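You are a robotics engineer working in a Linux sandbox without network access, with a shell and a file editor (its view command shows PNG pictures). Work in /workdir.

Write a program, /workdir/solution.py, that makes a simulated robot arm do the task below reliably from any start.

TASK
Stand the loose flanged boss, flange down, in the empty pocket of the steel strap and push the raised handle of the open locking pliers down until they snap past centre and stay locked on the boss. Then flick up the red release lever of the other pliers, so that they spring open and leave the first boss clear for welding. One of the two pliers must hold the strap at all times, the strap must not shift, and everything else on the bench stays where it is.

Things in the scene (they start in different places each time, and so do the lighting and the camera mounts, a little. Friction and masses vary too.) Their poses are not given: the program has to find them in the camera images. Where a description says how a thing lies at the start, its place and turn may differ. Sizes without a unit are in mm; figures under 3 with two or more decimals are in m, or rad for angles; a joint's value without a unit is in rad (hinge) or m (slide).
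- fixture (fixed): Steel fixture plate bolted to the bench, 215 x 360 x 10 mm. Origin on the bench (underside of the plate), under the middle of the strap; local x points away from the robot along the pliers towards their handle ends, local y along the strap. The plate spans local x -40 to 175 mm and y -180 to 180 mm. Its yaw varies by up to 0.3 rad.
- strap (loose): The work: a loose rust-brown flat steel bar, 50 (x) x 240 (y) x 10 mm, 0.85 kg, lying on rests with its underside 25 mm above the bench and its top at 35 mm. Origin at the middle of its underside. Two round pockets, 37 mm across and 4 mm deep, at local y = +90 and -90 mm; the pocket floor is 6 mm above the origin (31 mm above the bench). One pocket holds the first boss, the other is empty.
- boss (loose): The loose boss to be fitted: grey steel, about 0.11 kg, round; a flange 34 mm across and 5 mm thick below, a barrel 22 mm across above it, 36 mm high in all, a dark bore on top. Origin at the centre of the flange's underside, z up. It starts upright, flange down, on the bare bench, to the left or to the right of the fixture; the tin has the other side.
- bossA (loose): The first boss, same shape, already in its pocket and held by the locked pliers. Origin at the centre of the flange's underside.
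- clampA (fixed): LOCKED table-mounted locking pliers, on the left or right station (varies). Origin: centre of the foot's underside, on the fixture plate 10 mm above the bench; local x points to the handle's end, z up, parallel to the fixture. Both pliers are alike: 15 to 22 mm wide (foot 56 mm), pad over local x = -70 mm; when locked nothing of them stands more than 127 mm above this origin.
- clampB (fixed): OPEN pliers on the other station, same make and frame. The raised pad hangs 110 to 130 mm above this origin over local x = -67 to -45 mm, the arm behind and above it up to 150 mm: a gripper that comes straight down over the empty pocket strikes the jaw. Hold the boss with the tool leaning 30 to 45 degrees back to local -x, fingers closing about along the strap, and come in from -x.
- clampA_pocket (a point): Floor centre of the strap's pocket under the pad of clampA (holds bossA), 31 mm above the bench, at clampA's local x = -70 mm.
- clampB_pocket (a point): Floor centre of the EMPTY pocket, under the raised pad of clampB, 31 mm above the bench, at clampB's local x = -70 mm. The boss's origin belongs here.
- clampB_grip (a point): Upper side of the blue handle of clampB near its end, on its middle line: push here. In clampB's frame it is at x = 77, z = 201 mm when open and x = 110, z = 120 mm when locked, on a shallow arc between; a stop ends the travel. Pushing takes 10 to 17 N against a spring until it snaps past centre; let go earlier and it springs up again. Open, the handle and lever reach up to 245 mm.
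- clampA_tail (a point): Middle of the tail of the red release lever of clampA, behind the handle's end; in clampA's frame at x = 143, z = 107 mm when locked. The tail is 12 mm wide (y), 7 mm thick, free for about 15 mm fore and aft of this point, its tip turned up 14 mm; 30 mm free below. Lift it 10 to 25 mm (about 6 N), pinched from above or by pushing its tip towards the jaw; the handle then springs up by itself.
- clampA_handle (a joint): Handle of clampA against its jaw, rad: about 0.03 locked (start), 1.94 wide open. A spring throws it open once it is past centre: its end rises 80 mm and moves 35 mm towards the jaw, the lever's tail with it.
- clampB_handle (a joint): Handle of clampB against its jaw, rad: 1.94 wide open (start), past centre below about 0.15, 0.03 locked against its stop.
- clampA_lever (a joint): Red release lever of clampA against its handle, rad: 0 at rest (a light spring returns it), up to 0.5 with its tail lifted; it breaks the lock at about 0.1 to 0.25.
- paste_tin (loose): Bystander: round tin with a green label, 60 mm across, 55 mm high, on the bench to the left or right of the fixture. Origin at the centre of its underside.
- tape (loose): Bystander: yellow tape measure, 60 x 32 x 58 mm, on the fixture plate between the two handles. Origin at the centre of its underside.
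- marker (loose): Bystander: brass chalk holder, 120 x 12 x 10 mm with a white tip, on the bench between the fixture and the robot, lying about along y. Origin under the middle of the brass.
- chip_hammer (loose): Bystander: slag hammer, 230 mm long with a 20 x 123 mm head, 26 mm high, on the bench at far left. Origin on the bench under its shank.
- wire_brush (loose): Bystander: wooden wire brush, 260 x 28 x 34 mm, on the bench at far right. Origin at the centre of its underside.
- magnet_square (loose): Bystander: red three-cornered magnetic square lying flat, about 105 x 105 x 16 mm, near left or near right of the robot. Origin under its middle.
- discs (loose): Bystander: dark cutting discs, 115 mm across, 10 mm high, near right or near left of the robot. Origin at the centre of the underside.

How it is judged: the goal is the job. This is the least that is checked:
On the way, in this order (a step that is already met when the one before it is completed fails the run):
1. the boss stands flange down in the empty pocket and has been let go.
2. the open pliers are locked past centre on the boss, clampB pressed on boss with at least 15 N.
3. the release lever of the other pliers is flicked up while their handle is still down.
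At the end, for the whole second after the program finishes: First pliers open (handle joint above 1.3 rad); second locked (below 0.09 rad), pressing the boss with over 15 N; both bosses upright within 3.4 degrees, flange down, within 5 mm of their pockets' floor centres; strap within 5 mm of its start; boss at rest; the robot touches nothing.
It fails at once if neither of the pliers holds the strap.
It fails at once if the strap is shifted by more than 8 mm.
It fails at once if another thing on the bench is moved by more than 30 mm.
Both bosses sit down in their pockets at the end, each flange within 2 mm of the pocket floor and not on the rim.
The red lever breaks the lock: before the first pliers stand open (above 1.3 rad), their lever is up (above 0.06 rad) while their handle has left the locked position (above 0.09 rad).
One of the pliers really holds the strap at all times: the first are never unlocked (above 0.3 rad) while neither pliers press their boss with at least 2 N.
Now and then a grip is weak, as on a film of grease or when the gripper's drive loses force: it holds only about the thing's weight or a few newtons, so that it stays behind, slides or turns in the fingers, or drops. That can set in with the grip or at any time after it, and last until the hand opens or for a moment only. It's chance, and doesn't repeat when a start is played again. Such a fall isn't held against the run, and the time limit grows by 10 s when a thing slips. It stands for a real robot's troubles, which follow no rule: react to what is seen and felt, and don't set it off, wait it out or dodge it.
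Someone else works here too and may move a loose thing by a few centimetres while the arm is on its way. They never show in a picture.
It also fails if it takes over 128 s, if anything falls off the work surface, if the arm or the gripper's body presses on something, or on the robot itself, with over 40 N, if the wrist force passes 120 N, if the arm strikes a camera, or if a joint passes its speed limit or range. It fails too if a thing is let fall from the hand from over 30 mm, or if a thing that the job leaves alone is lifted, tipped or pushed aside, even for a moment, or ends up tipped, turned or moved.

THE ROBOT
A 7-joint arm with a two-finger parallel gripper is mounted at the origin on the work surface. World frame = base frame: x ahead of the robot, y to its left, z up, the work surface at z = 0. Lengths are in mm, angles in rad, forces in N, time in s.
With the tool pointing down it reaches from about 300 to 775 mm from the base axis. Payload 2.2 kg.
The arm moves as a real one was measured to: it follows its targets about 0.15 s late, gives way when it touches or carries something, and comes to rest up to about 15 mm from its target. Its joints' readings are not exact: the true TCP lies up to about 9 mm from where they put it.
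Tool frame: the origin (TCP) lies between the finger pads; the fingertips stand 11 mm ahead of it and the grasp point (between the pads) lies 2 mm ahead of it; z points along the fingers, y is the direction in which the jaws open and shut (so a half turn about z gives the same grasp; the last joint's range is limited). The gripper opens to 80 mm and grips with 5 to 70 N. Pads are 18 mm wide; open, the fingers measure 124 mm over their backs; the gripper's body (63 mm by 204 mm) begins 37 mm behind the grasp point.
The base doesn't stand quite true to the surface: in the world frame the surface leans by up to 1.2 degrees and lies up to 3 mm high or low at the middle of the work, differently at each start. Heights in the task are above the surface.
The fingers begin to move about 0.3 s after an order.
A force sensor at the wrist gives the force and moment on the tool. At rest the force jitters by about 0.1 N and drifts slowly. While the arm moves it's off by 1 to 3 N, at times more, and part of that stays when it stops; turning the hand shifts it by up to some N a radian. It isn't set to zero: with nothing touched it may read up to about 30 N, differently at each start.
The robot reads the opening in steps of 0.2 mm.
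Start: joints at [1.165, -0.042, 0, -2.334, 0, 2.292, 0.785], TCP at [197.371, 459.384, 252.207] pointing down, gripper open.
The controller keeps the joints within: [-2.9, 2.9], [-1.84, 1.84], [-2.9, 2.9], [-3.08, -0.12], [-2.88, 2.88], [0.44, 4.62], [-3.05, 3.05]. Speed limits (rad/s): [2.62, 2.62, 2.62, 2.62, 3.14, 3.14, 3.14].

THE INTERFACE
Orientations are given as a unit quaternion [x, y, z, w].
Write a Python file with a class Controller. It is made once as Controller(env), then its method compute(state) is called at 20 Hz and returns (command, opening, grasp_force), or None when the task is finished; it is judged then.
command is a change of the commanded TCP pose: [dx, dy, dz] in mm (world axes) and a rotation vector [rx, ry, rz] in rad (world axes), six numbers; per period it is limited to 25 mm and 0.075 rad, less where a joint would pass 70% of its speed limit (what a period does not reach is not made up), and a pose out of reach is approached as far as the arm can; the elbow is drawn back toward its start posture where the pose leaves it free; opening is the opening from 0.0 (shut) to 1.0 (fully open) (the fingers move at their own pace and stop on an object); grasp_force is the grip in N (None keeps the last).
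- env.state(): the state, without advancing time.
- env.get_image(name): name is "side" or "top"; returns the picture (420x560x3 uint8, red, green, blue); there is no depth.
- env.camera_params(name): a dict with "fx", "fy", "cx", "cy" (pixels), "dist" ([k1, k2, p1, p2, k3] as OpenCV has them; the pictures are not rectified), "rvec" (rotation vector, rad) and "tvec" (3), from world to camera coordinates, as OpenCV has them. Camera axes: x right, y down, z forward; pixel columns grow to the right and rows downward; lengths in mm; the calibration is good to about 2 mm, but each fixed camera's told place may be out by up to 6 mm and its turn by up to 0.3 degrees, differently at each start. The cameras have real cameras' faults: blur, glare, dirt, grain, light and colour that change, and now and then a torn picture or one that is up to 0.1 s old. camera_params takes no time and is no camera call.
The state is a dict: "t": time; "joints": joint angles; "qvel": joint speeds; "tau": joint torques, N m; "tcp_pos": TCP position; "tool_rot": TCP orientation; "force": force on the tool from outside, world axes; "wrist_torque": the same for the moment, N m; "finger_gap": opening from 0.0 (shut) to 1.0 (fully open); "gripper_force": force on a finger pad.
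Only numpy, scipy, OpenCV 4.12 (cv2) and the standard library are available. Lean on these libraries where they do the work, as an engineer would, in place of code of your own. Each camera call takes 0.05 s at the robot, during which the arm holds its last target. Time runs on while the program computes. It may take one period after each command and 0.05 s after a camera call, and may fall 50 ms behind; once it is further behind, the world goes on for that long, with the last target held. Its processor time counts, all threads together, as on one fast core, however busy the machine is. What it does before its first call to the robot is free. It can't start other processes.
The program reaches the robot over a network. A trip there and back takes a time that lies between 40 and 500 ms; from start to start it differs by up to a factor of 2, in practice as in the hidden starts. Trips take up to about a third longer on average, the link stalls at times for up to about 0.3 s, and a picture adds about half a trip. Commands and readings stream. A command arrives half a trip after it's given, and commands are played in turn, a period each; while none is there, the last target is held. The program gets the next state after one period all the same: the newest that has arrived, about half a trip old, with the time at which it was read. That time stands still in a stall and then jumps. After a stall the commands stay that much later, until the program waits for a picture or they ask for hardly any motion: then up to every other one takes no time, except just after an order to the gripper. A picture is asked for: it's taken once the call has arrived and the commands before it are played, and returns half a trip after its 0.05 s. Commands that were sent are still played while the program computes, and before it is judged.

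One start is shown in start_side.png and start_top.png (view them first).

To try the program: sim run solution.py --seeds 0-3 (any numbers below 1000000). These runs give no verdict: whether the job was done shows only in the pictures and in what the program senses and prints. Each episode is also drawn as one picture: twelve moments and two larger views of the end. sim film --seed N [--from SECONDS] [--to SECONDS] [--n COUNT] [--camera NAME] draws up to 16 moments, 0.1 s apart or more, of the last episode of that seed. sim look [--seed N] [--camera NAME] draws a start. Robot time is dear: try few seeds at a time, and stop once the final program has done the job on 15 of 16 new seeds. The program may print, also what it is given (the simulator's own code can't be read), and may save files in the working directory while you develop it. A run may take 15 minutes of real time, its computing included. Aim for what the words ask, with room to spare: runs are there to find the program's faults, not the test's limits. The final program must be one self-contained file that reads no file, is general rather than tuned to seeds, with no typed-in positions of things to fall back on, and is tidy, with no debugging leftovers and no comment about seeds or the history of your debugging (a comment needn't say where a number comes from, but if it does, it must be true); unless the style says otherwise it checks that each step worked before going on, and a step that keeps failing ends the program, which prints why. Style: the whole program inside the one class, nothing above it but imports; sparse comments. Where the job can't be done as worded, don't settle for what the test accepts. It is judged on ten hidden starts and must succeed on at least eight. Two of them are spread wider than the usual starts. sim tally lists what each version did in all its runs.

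```bash
cd /workdir; ls -la; sim --help; sim run --help; nproc; python3 -c "import cv2,scipy;print(cv2.__version__,scipy.__version__)"
```

View /workdir/start_side.png

View /workdir/start_top.png

```text
total 668
drwxr-xr-x  3 agent agent   4096 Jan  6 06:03 .
drwxr-xr-x 23 root  root    4096 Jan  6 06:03 ..
drwxr-xr-x  2 agent agent   4096 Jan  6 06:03 pics
-rw-r--r--  1 agent agent 388010 Jan  1  1970 start_side.png
-rw-r--r--  1 agent agent 281624 Jan  1  1970 start_top.png
usage: sim [-h] {run,look,film,tally} ...

positional arguments:
  {run,look,film,tally}

options:
  -h, --help            show this help message and exit
usage: sim run [-h] [--seeds SEEDS] [--film] program

positional arguments:
  program

options:
  -h, --help     show this help message and exit
  --seeds SEEDS
  --film
4
4.12.0 1.16.1
```

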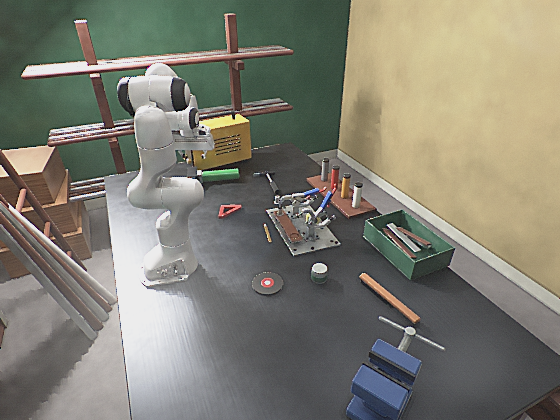

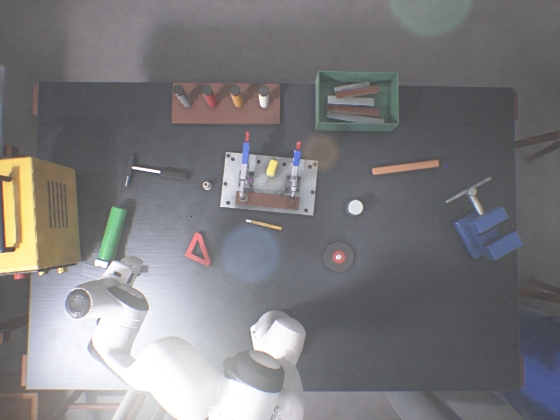

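```bash
cd /workdir; sim look --help; sim film --help; sim tally; ls pics; sim look --seed 1; ls pics
python3 -c "
import cv2
a=cv2.imread('start_top.png')[115:245,185:375];b=cv2.imread('start_side.png')[165:295,220:410]
cv2.imwrite('z.png',cv2.vconcat([cv2.resize(x,None,fx=6,fy=6,interpolation=cv2.INTER_CUBIC) for x in (a,b)]))"
```

View /workdir/z.png

```text
usage: sim look [-h] [--seed SEED] [--camera CAMERA]

options:
  -h, --help       show this help message and exit
  --seed SEED
  --camera CAMERA
usage: sim film [-h] [--seed SEED] [--from START] [--to STOP] [--n N]
                [--camera CAMERA]

options:
  -h, --help       show this help message and exit
  --seed SEED
  --from START
  --to STOP
  --n N
  --camera CAMERA
no runs yet
picture: /workdir/pics/look_1.png
look_1.png
```

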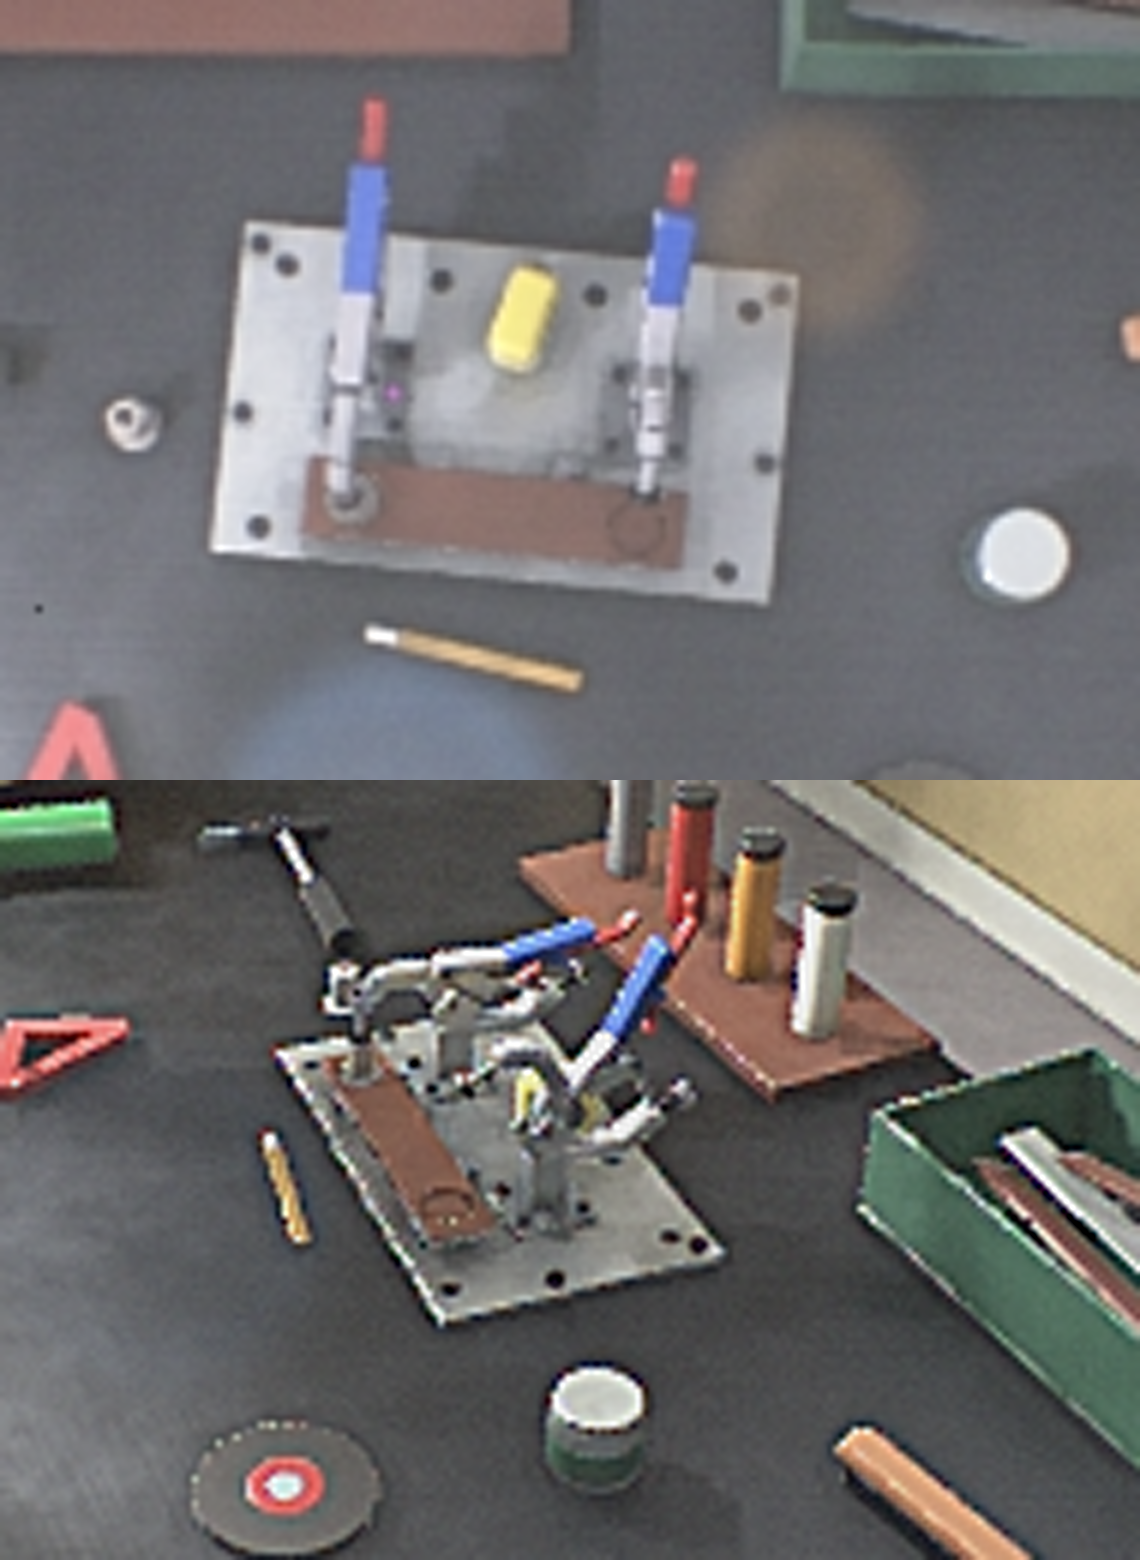

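```bash
cd /workdir; mkdir -p data; cat > grab.py <<'E'
import numpy as np, pickle, time, os
class Controller:
    def __init__(s, env): s.env=env
    def compute(s, st):
        e=s.env
        d={'st':st,'cam':{n:e.camera_params(n) for n in('top','side')}}
        d['top']=[];d['side']=[];ts=[]
        for i in range(3):
            for n in('top','side'):
                d[n].append(e.get_image(n)); ts.append(round(e.state()['t'],2))
        k='%.3f'%d['cam']['top']['tvec'][0]
        print(k,ts, st['force'])
        pickle.dump(d,open('/workdir/data/g_%s.pkl'%k,'wb'))
        return None
E
time sim run grab.py --seeds 0-11; ls data; python3 -c "
import pickle,glob,cv2,numpy as np
for f in glob.glob('data/*.pkl')[:3]:
    d=pickle.load(open(f,'rb'));print(d['st'],d['cam'])
    for c in d['cam'].values(): print(-cv2.Rodrigues(np.array(c['rvec']))[0].T@np.array(c['tvec']))
"
```

View /workdir/pics/look_1.png

```text
seed 0: ran (4.91 s, 0.07 s of it while the program computed)
  peaks (forces smoothed over 0.04 s; joint_speed as a share of its limit): {'wrist_N': 0.05, 'joint_speed': 0.0}
  printed:
    -13.111 [0.47, 1.12, 1.71, 2.28, 2.89, 3.38] [ 2.85961123  5.40914179 -9.05476042]
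seed 1: ran (3.86 s, 0.07 s of it while the program computed)
  peaks (forces smoothed over 0.04 s; joint_speed as a share of its limit): {'wrist_N': 0.05, 'joint_speed': 0.0}
  printed:
    7.937 [0.37, 0.76, 1.19, 1.62, 2.02, 2.42] [ 0.78146629 -5.21874463 -2.33656665]
seed 2: ran (4.2 s, 0.07 s of it while the program computed)
  peaks (forces smoothed over 0.04 s; joint_speed as a share of its limit): {'wrist_N': 0.05, 'joint_speed': 0.0}
  printed:
    -24.544 [0.42, 0.84, 1.31, 1.88, 2.26, 2.73] [-0.21458383 -1.93764881 -7.78706434]
seed 3: ran (4.54 s, 0.17 s of it while the program computed)
  peaks (forces smoothed over 0.04 s; joint_speed as a share of its limit): {'wrist_N': 0.03, 'joint_speed': 0.0}
  printed:
    -0.073 [0.52, 1.08, 1.63, 2.1, 2.58, 3.1] [2.57201056 0.03577277 0.33026526]
seed 4: ran (4.04 s)
  peaks (forces smoothed over 0.04 s; joint_speed as a share of its limit): {'wrist_N': 0.05, 'joint_speed': 0.0}
  printed:
    -0.522 [0.31, 0.72, 1.19, 1.65, 2.14, 2.6] [-6.45345241 -0.58170338 -1.92795952]
seed 5: ran (5.48 s)
  peaks (forces smoothed over 0.04 s; joint_speed as a share of its limit): {'wrist_N': 0.06, 'joint_speed': 0.0}
  printed:
    -7.399 [0.55, 1.28, 1.92, 2.57, 3.24, 3.95] [ 1.20158405 -6.34905933 -1.25452623]
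seed 6: ran (5.08 s)
  peaks (forces smoothed over 0.04 s; joint_speed as a share of its limit): {'wrist_N': 0.06, 'joint_speed': 0.0}
  printed:
    -25.274 [0.38, 0.95, 1.63, 2.29, 2.92, 3.6] [-2.78762876  7.22583822  0.79717182]
seed 7: ran (5.48 s)
  peaks (forces smoothed over 0.04 s; joint_speed as a share of its limit): {'wrist_N': 0.04, 'joint_speed': 0.0}
  printed:
    -4.638 [0.59, 1.27, 1.92, 2.55, 3.3, 3.99] [ 1.52406162 -5.06963467  0.55101575]
seed 8: ran (5.35 s)
  peaks (forces smoothed over 0.04 s; joint_speed as a share of its limit): {'wrist_N': 0.06, 'joint_speed': 0.0}
  printed:
    -36.757 [0.54, 1.32, 1.88, 2.56, 3.21, 3.85] [-0.13216313  0.20563674  4.60297401]
seed 9: ran (5.1 s)
  peaks (forces smoothed over 0.04 s; joint_speed as a share of its limit): {'wrist_N': 0.05, 'joint_speed': 0.0}
  printed:
    3.264 [0.5, 1.12, 1.66, 2.29, 2.88, 3.62] [-2.80876163 -1.8736134  -3.95675475]
seed 10: ran (5.68 s)
  peaks (forces smoothed over 0.04 s; joint_speed as a share of its limit): {'wrist_N': 0.05, 'joint_speed': 0.0}
  printed:
    -30.773 [0.46, 1.25, 1.97, 2.73, 3.48, 4.18] [1.85978201 9.4090852  5.48304009]
seed 11: ran (5.62 s)
  peaks (forces smoothed over 0.04 s; joint_speed as a share of its limit): {'wrist_N': 0.04, 'joint_speed': 0.0}
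  printed:
    9.360 [0.51, 1.25, 1.88, 2.55, 3.13, 4.12] [-4.24489312  2.73537598 -3.2771585 ]
12 run
g_-0.073.pkl
g_-0.522.pkl
g_-13.111.pkl
g_-24.544.pkl
g_-25.274.pkl
g_-30.773.pkl
g_-36.757.pkl
g_-4.638.pkl
g_-7.399.pkl
g_3.264.pkl
g_7.937.pkl
g_9.360.pkl
{'t': 0.0, 'joints': array([ 1.16489492e+00, -3.87583187e-02,  1.40099735e-04, -2.33360156e+00,
       -7.82386576e-06,  2.29258330e+00,  7.85399094e-01]), 'qvel': array([ 9.97664521e-05, -6.85700772e-04, -8.55709071e-04,  8.37897197e-04,
        1.40687475e-04,  7.34031850e-05,  5.31414211e-04]), 'tau': array([ -0.40615097, -27.15941358,  -0.44986564,  21.02094063,
         0.46670851,   2.34993763,  -0.05079968]), 'tcp_pos': array([197.3756882 , 459.43630068, 250.99446061]), 'tool_rot': array([ 8.35078992e-01,  5.50128895e-01, -9.40509253e-04,  6.26346209e-04]), 'force': array([-2.78762876,  7.22583822,  0.79717182]), 'wrist_torque': array([0.19216749, 0.07082911, 0.03169082]), 'gripper_force': 0.0, 'finger_gap': 0.9988944099378881} {'top': {'fx': 343.7175, 'fy': 343.1925, 'cx': 281.565, 'cy': 212.78125, 'dist': array([-0.05363,  0.0599 ,  0.00045,  0.00134, -0.0205 ]), 'rvec': array([ 2.21372128, -2.18573895,  0.04431966]), 'tvec': array([ -25.27383812,  466.77082984, 1330.22994998])}, 'side': {'fx': 361.90000000000003, 'fy': 361.90000000000003, 'cx': 279.5, 'cy': 209.5, 'dist': array([-0.,  0.,  0.,  0.,  0.]), 'rvec': array([ 2.11250073, -0.42869219,  0.24986809]), 'tvec': array([-421.0890459 ,  223.09356192, 1441.95222326])}}
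[ 411.35688051  -21.42990769 1348.46274335]
[  -55.49096318 -1162.3942538    975.74242905]
{'t': 0.0, 'joints': array([ 1.16490352e+00, -3.87840464e-02,  1.07382925e-04, -2.33361284e+00,
        2.46552407e-06,  2.29256316e+00,  7.85389370e-01]), 'qvel': array([-0.001309  , -0.00216906,  0.00055579, -0.0006869 ,  0.00068024,
       -0.00298225, -0.00121872]), 'tau': array([ -0.1873416 , -27.57097923,  -0.22284859,  20.80818397,
         0.46027046,   2.31043402,  -0.04151718]), 'tcp_pos': array([197.38312427, 459.42591023, 251.00071194]), 'tool_rot': array([ 8.35084813e-01,  5.50120052e-01, -9.45366900e-04,  6.24146155e-04]), 'force': array([ 1.20158405, -6.34905933, -1.25452623]), 'wrist_torque': array([-0.37459228, -0.12077652,  0.27584365]), 'gripper_force': 0.0, 'finger_gap': 0.9988944099378881} {'top': {'fx': 343.7175, 'fy': 343.1925, 'cx': 281.565, 'cy': 212.78125, 'dist': array([-0.05363,  0.0599 ,  0.00045,  0.00134, -0.0205 ]), 'rvec': array([ 2.17003902, -2.20550398,  0.07258087]), 'tvec': array([  -7.39853883,  453.6007575 , 1315.12172029])}, 'side': {'fx': 361.90000000000003, 'fy': 361.90000000000003, 'cx': 279.5, 'cy': 209.5, 'dist': array([-0.,  0.,  0.,  0.,  0.]), 'rvec': array([ 2.0773846 , -0.49690506,  0.23477134]), 'tvec': array([-402.58844285,  249.26714068, 1433.5907117 ])}}
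[ 365.48623952  -13.82045559 1342.23035597]
[  -86.56688356 -1165.15789965   956.19408802]
{'t': 0.0, 'joints': array([ 1.16490101e+00, -3.87448822e-02,  1.41743735e-04, -2.33360301e+00,
       -9.60698462e-08,  2.29258262e+00,  7.85397582e-01]), 'qvel': array([-2.09036997e-03,  9.15072029e-05,  2.54312387e-03,  2.04333480e-03,
        1.48379683e-03,  1.52167107e-03,  1.13946774e-03]), 'tau': array([ -0.42957089, -27.04572021,  -0.46062506,  21.0850781 ,
         0.48320421,   2.35753708,  -0.04514755]), 'tcp_pos': array([197.37072409, 459.43644801, 250.98705997]), 'tool_rot': array([ 8.35077848e-01,  5.50130615e-01, -9.48582659e-04,  6.28236321e-04]), 'force': array([ 0.78146629, -5.21874463, -2.33656665]), 'wrist_torque': array([-0.05267315,  0.0078955 , -0.06196376]), 'gripper_force': 0.0, 'finger_gap': 0.9988944099378881} {'top': {'fx': 343.7175, 'fy': 343.1925, 'cx': 281.565, 'cy': 212.78125, 'dist': array([-0.05363,  0.0599 ,  0.00045,  0.00134, -0.0205 ]), 'rvec': array([ 2.16638541, -2.21060553,  0.06977884]), 'tvec': array([   7.93691251,  463.35713256, 1326.22970085])}, 'side': {'fx': 361.90000000000003, 'fy': 361.90000000000003, 'cx': 279.5, 'cy': 209.5, 'dist': array([-0.,  0.,  0.,  0.,  0.]), 'rvec': array([ 2.11312814, -0.50401307,  0.21654249]), 'tvec': array([-410.0692937 ,  235.99186183, 1431.83604242])}}
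[ 3.77445491e+02 -1.10589935e+00  1.35321163e+03]
[  -53.78061183 -1144.17192214   980.80665538]

real	1m17.538s
user	0m0.040s
sys	0m0.061s
```

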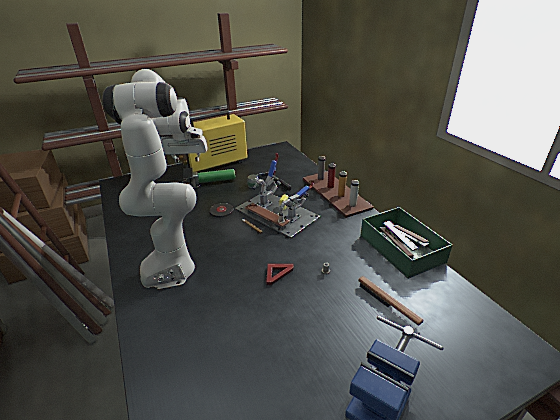

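```bash
cd /workdir; i=0; for k in -13.111 7.937 -24.544 -0.073 -0.522 -7.399 -25.274 -4.638 -36.757 3.264 -30.773 9.360; do mv data/g_$k.pkl data/s$i.pkl; i=$((i+1)); done
cat > mont.py <<'E'
import pickle,cv2,numpy as np
for n,(r,c) in dict(top=(slice(110,270),slice(170,390)),side=(slice(145,305),slice(190,410))).items():
    T=[]
    for i in range(12):
        d=pickle.load(open(f'data/s{i}.pkl','rb'))
        T.append(cv2.resize(d[n][0][r,c,::-1],None,fx=3,fy=3,interpolation=cv2.INTER_CUBIC))
    cv2.imwrite(f'm_{n}.png',cv2.vconcat([cv2.hconcat(T[j:j+3]) for j in range(0,12,3)]))
E
python3 mont.py
```

View /workdir/m_top.png

View /workdir/m_side.png

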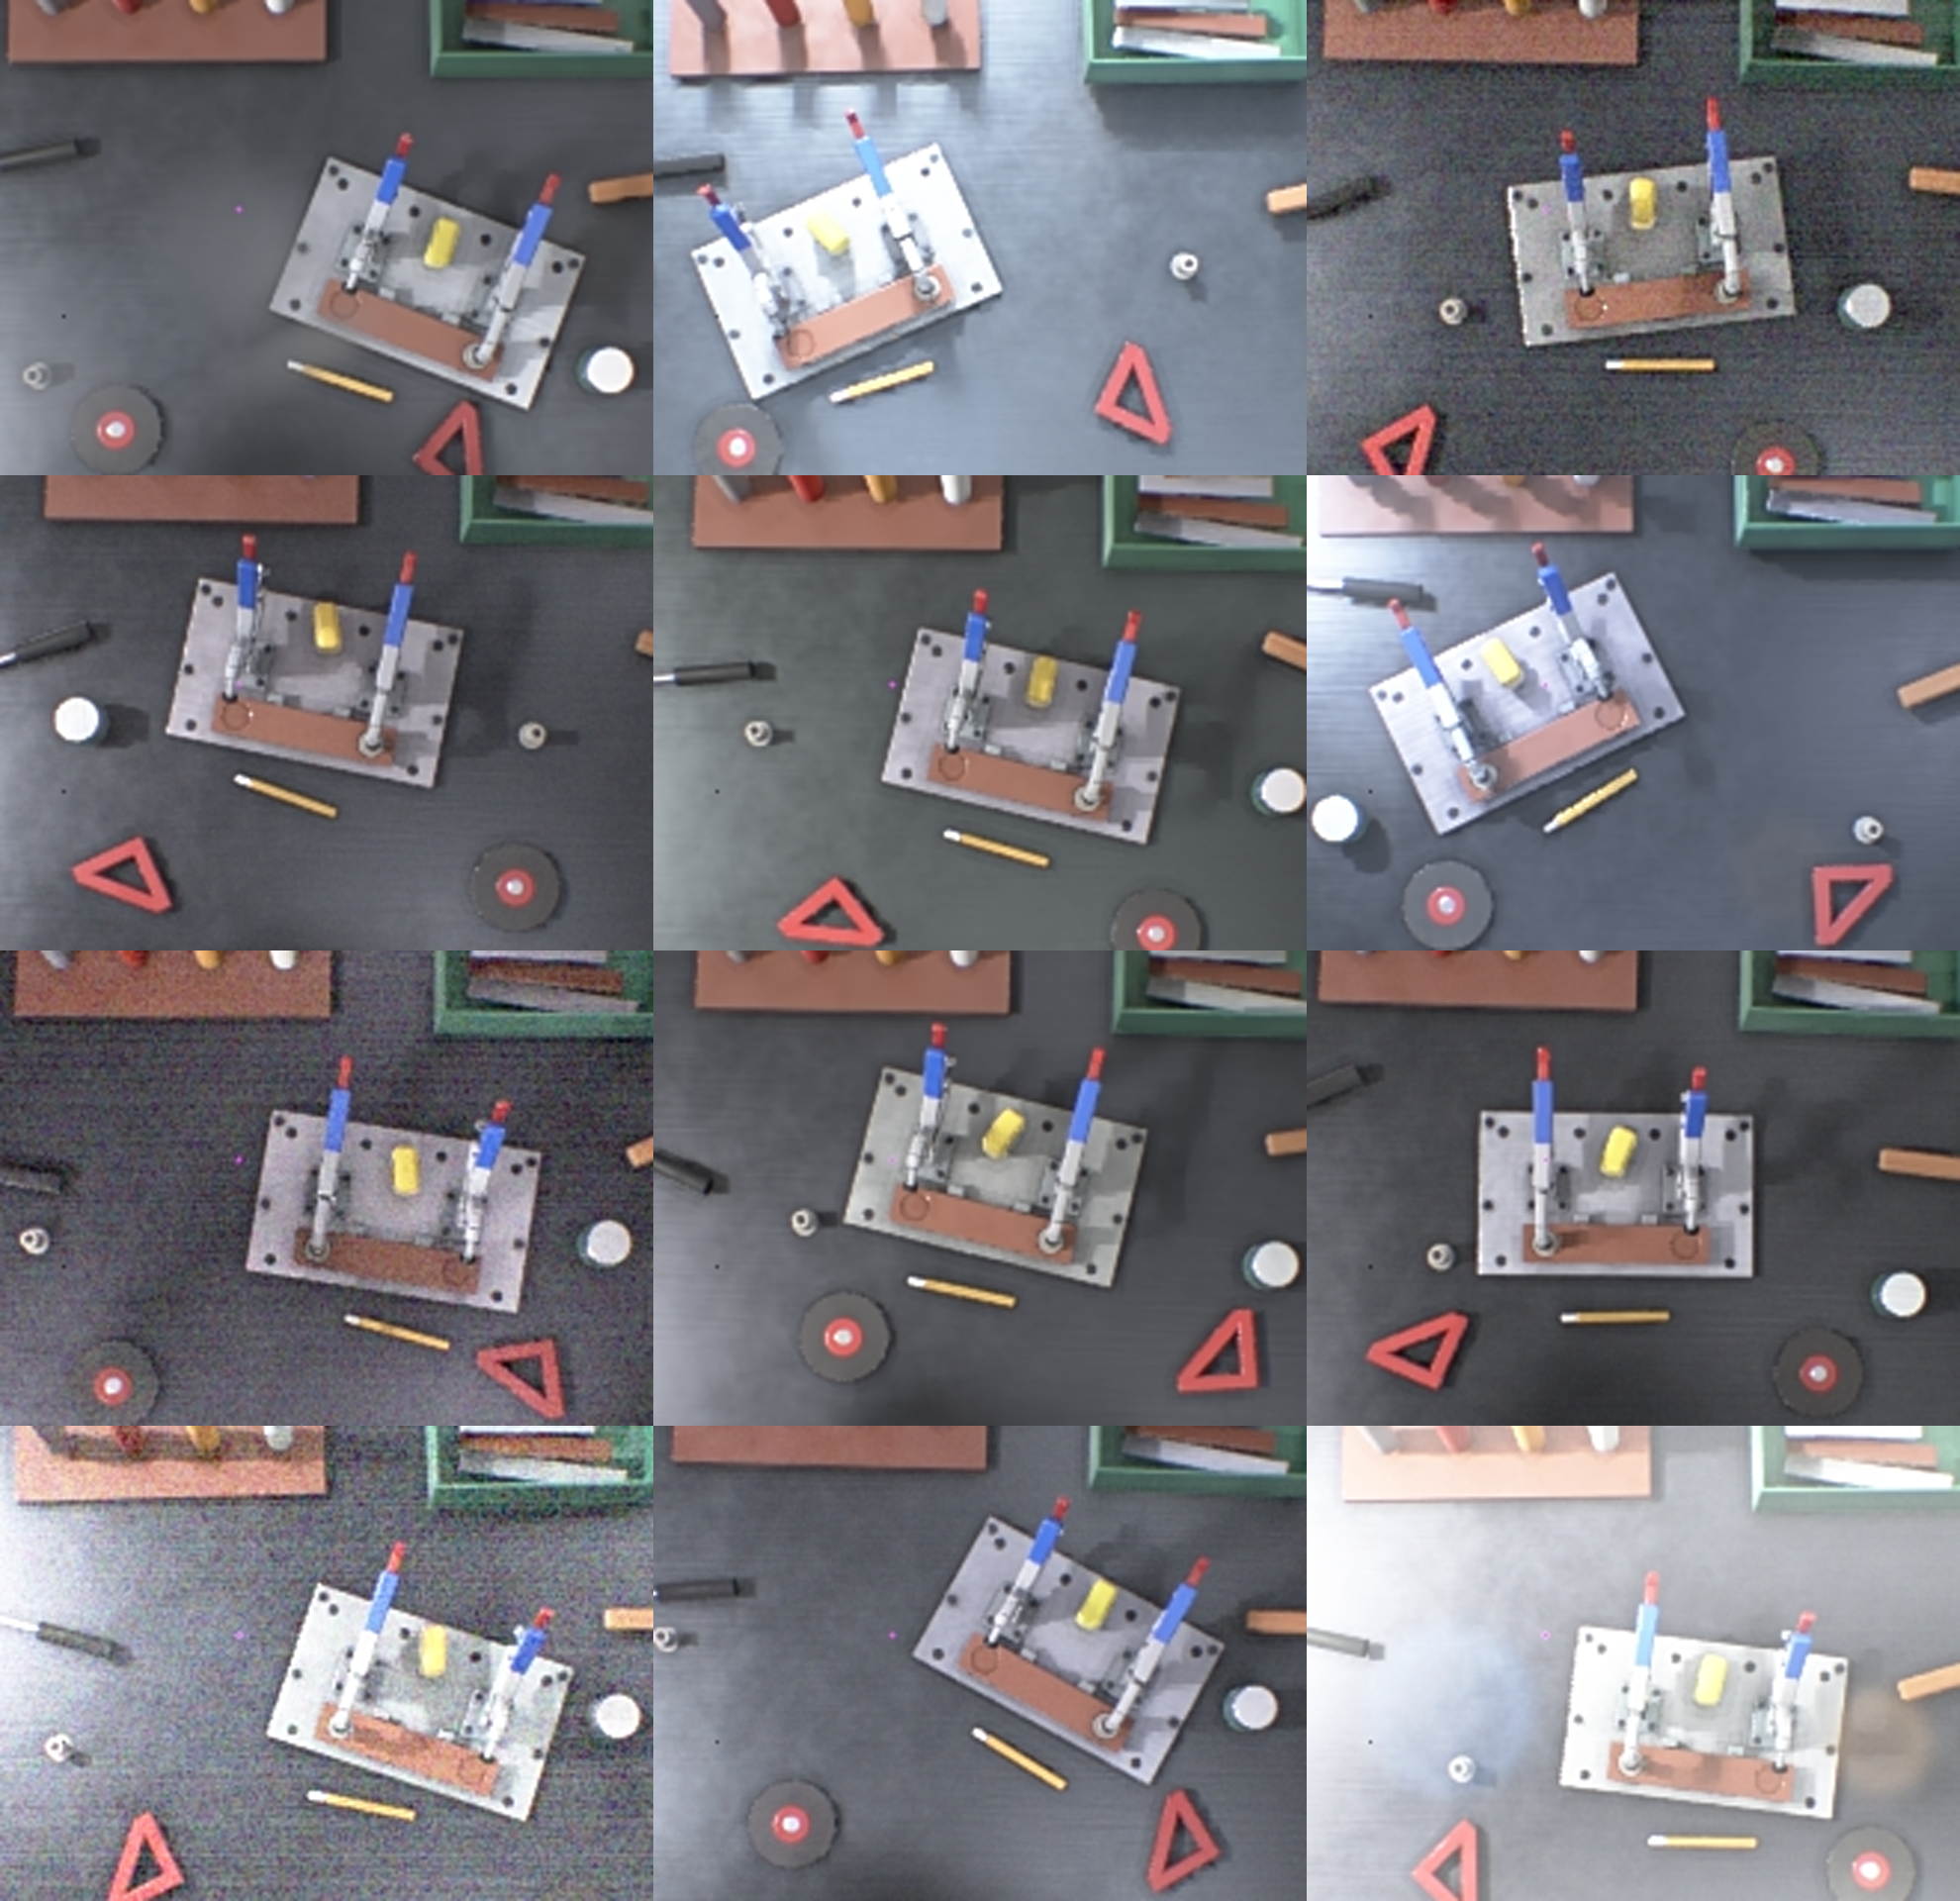

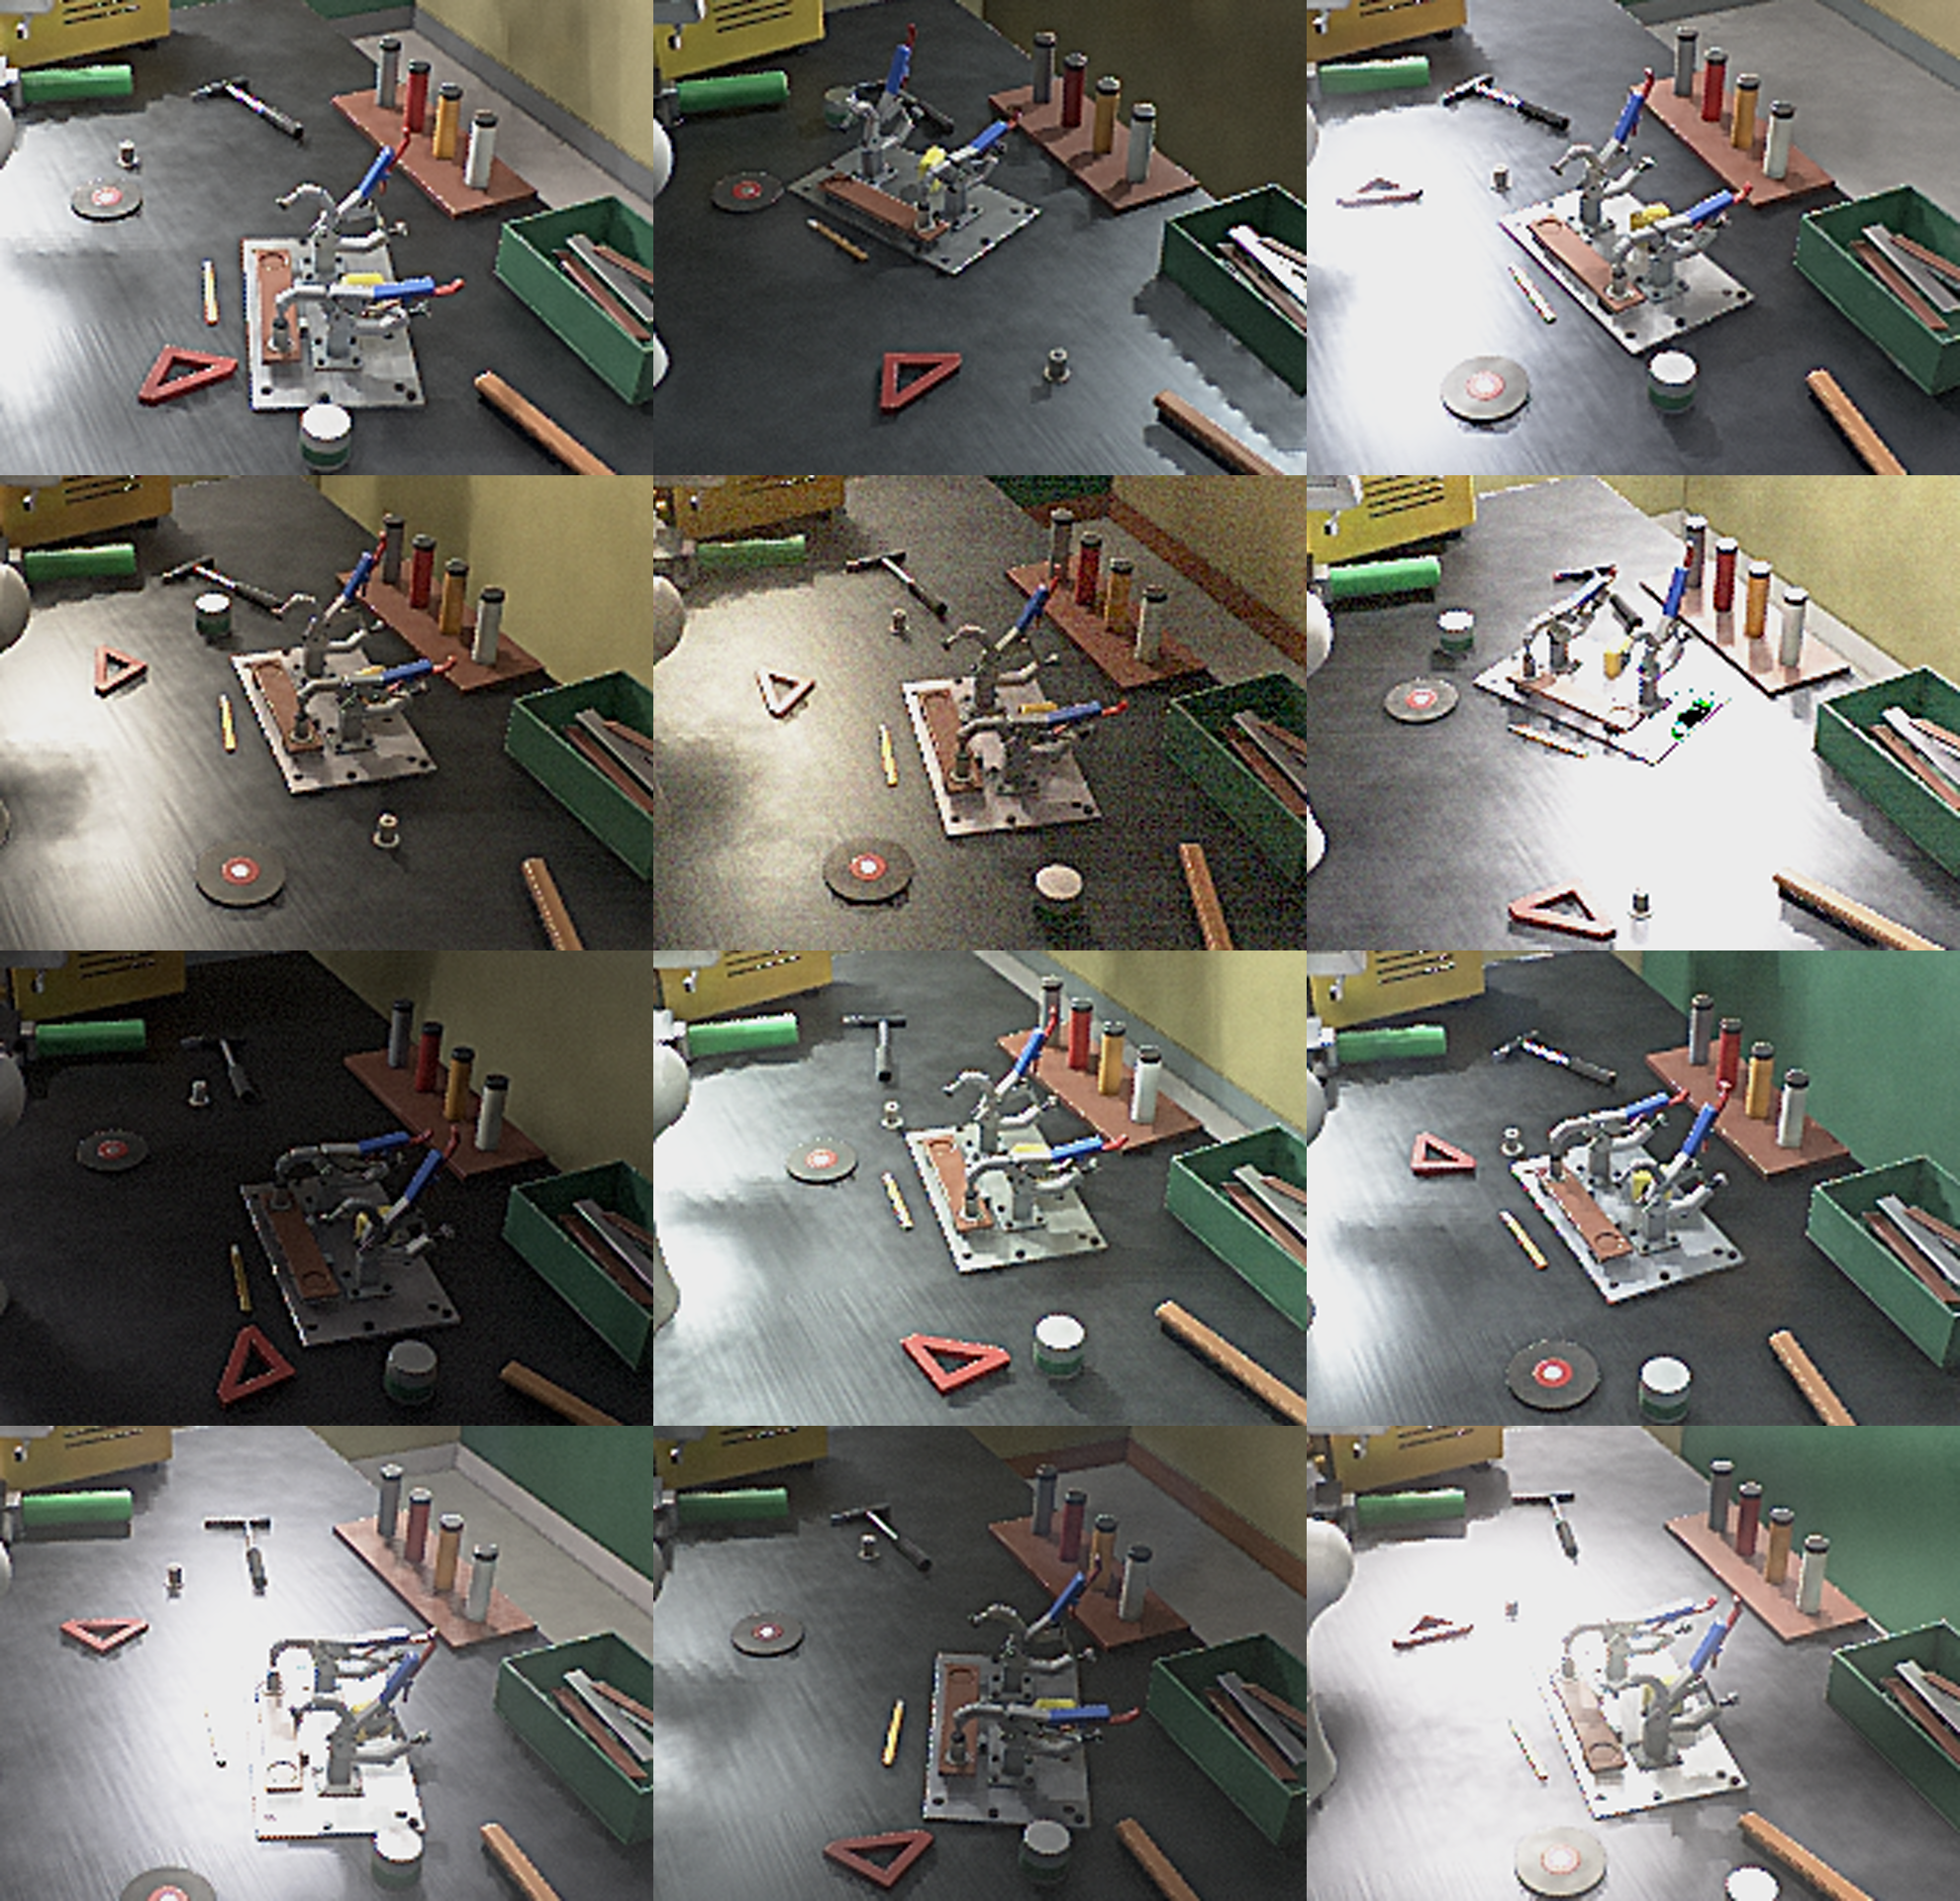

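```bash
cd /workdir; cat > dyn.py <<'E'
import numpy as np, pickle
class Controller:
    def __init__(s, env): s.env=env; s.g=s.run(); s.log=[]; s.o=1.; s.c=np.zeros(6)
    def mv(s,d,n,w):
        for i in range(n): yield np.array(d,float)/n
        for i in range(w): yield np.zeros(6)
    def run(s):
        yield from s.mv([0]*6,1,10)
        yield from s.mv([150,-200,0,0,0,-.5],20,0)
        yield from s.mv([100,-200,80,0,0,-.665],20,30)
        yield from s.mv([0,0,0,0,-.7,0],20,30)
        for ax in range(3):
            d=np.zeros(6); d[ax]=20
            yield from s.mv(d,40,10)
            yield from s.mv(-2*d,80,10)
            yield from s.mv(d,4,25)
        s.o=0; yield from s.mv([0]*6,1,40)
        s.o=1; yield from s.mv([0]*6,1,40)
    def compute(s, st):
        try: d=next(s.g)
        except StopIteration:
            pickle.dump(s.log,open('/workdir/data/dyn.pkl','wb')); return None
        s.c=s.c+d; s.log.append((st,s.c,s.o)); return d,s.o,20
E
sim run dyn.py --seeds 0; python3 -c "import matplotlib" ; cat > pl.py <<'E'
import cv2,numpy as np
def plot(fn,t,panels,W=1600,H=210):
    im=np.full((H*len(panels),W,3),255,np.uint8);C=[(0,0,220),(0,150,0),(220,0,0),(0,0,0),(200,0,200),(0,180,200)]
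    X=(60+(t-t[0])/(t[-1]-t[0])*(W-70))
    step=max(1,int((t[-1]-t[0])/25))
    for k,(nm,Y) in enumerate(panels):
        Y=np.array(Y,float).reshape(len(t),-1);lo,hi=Y.min(),Y.max()+1e-6
        for s in range(int(t[0])+1,int(t[-1])+1,step):
            x=int(np.interp(s,t,X));cv2.line(im,(x,k*H),(x,k*H+H-14),(225,225,225));cv2.putText(im,str(s),(x-5,k*H+H-3),0,.35,(0,0,0))
        for v in np.linspace(lo,hi,6):
            y=int(k*H+H-18-(v-lo)/(hi-lo)*(H-28));cv2.line(im,(55,y),(W,y),(225,225,225));cv2.putText(im,'%.2f'%v,(0,y+3),0,.38,(0,0,0))
        for j in range(Y.shape[1]):
            cv2.polylines(im,[np.int32(np.c_[X,k*H+H-18-(Y[:,j]-lo)/(hi-lo)*(H-28)])],False,C[j%6],1,cv2.LINE_AA)
        cv2.putText(im,nm,(70,k*H+14),0,.5,(0,0,0))
    cv2.imwrite(fn,im)
E
python3 -c "
import pickle,numpy as np;from pl import plot
from scipy.spatial.transform import Rotation as R
L=pickle.load(open('data/dyn.pkl','rb'));t=np.arange(len(L))*.05
g=lambda k:np.array([l[0][k] for l in L]);c=np.array([l[1] for l in L])[:,:3]+[197.371,459.384,252.207];p=g('tcp_pos')
r=(R.from_quat(g('tool_rot'))*R.from_quat(g('tool_rot')[130]).inv()).as_rotvec()
print(R.from_quat(g('tool_rot')[130]).as_matrix())
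plot('p.png',t,[('err',p-c)]+[('xyz'[i],np.clip(np.c_[c[:,i],p[:,i]]-c[130,i],-30,30)) for i in range(3)]+[('rot',np.clip(r,-.05,.05)),('F',g('force')),('T',g('wrist_torque')),('gap',np.c_[g('finger_gap'),[l[2] for l in L],t-g('t')])])"
```

View /workdir/p.png

```text
seed 0: ran (37.53 s)
  peaks (forces smoothed over 0.04 s; joint_speed as a share of its limit): {'wrist_N': 2.67, 'joint_speed': 0.35}
seed 0 drawn, picture: /workdir/pics/film_13_0.png
1 run
[[ 0.77943851  0.01477159  0.62630457]
 [ 0.01763259 -0.99984319  0.00163779]
 [ 0.62623055  0.00976681 -0.77957675]]
Traceback (most recent call last):
  File "<string>", line 1, in <module>
    import matplotlib
ModuleNotFoundError: No module named 'matplotlib'
```

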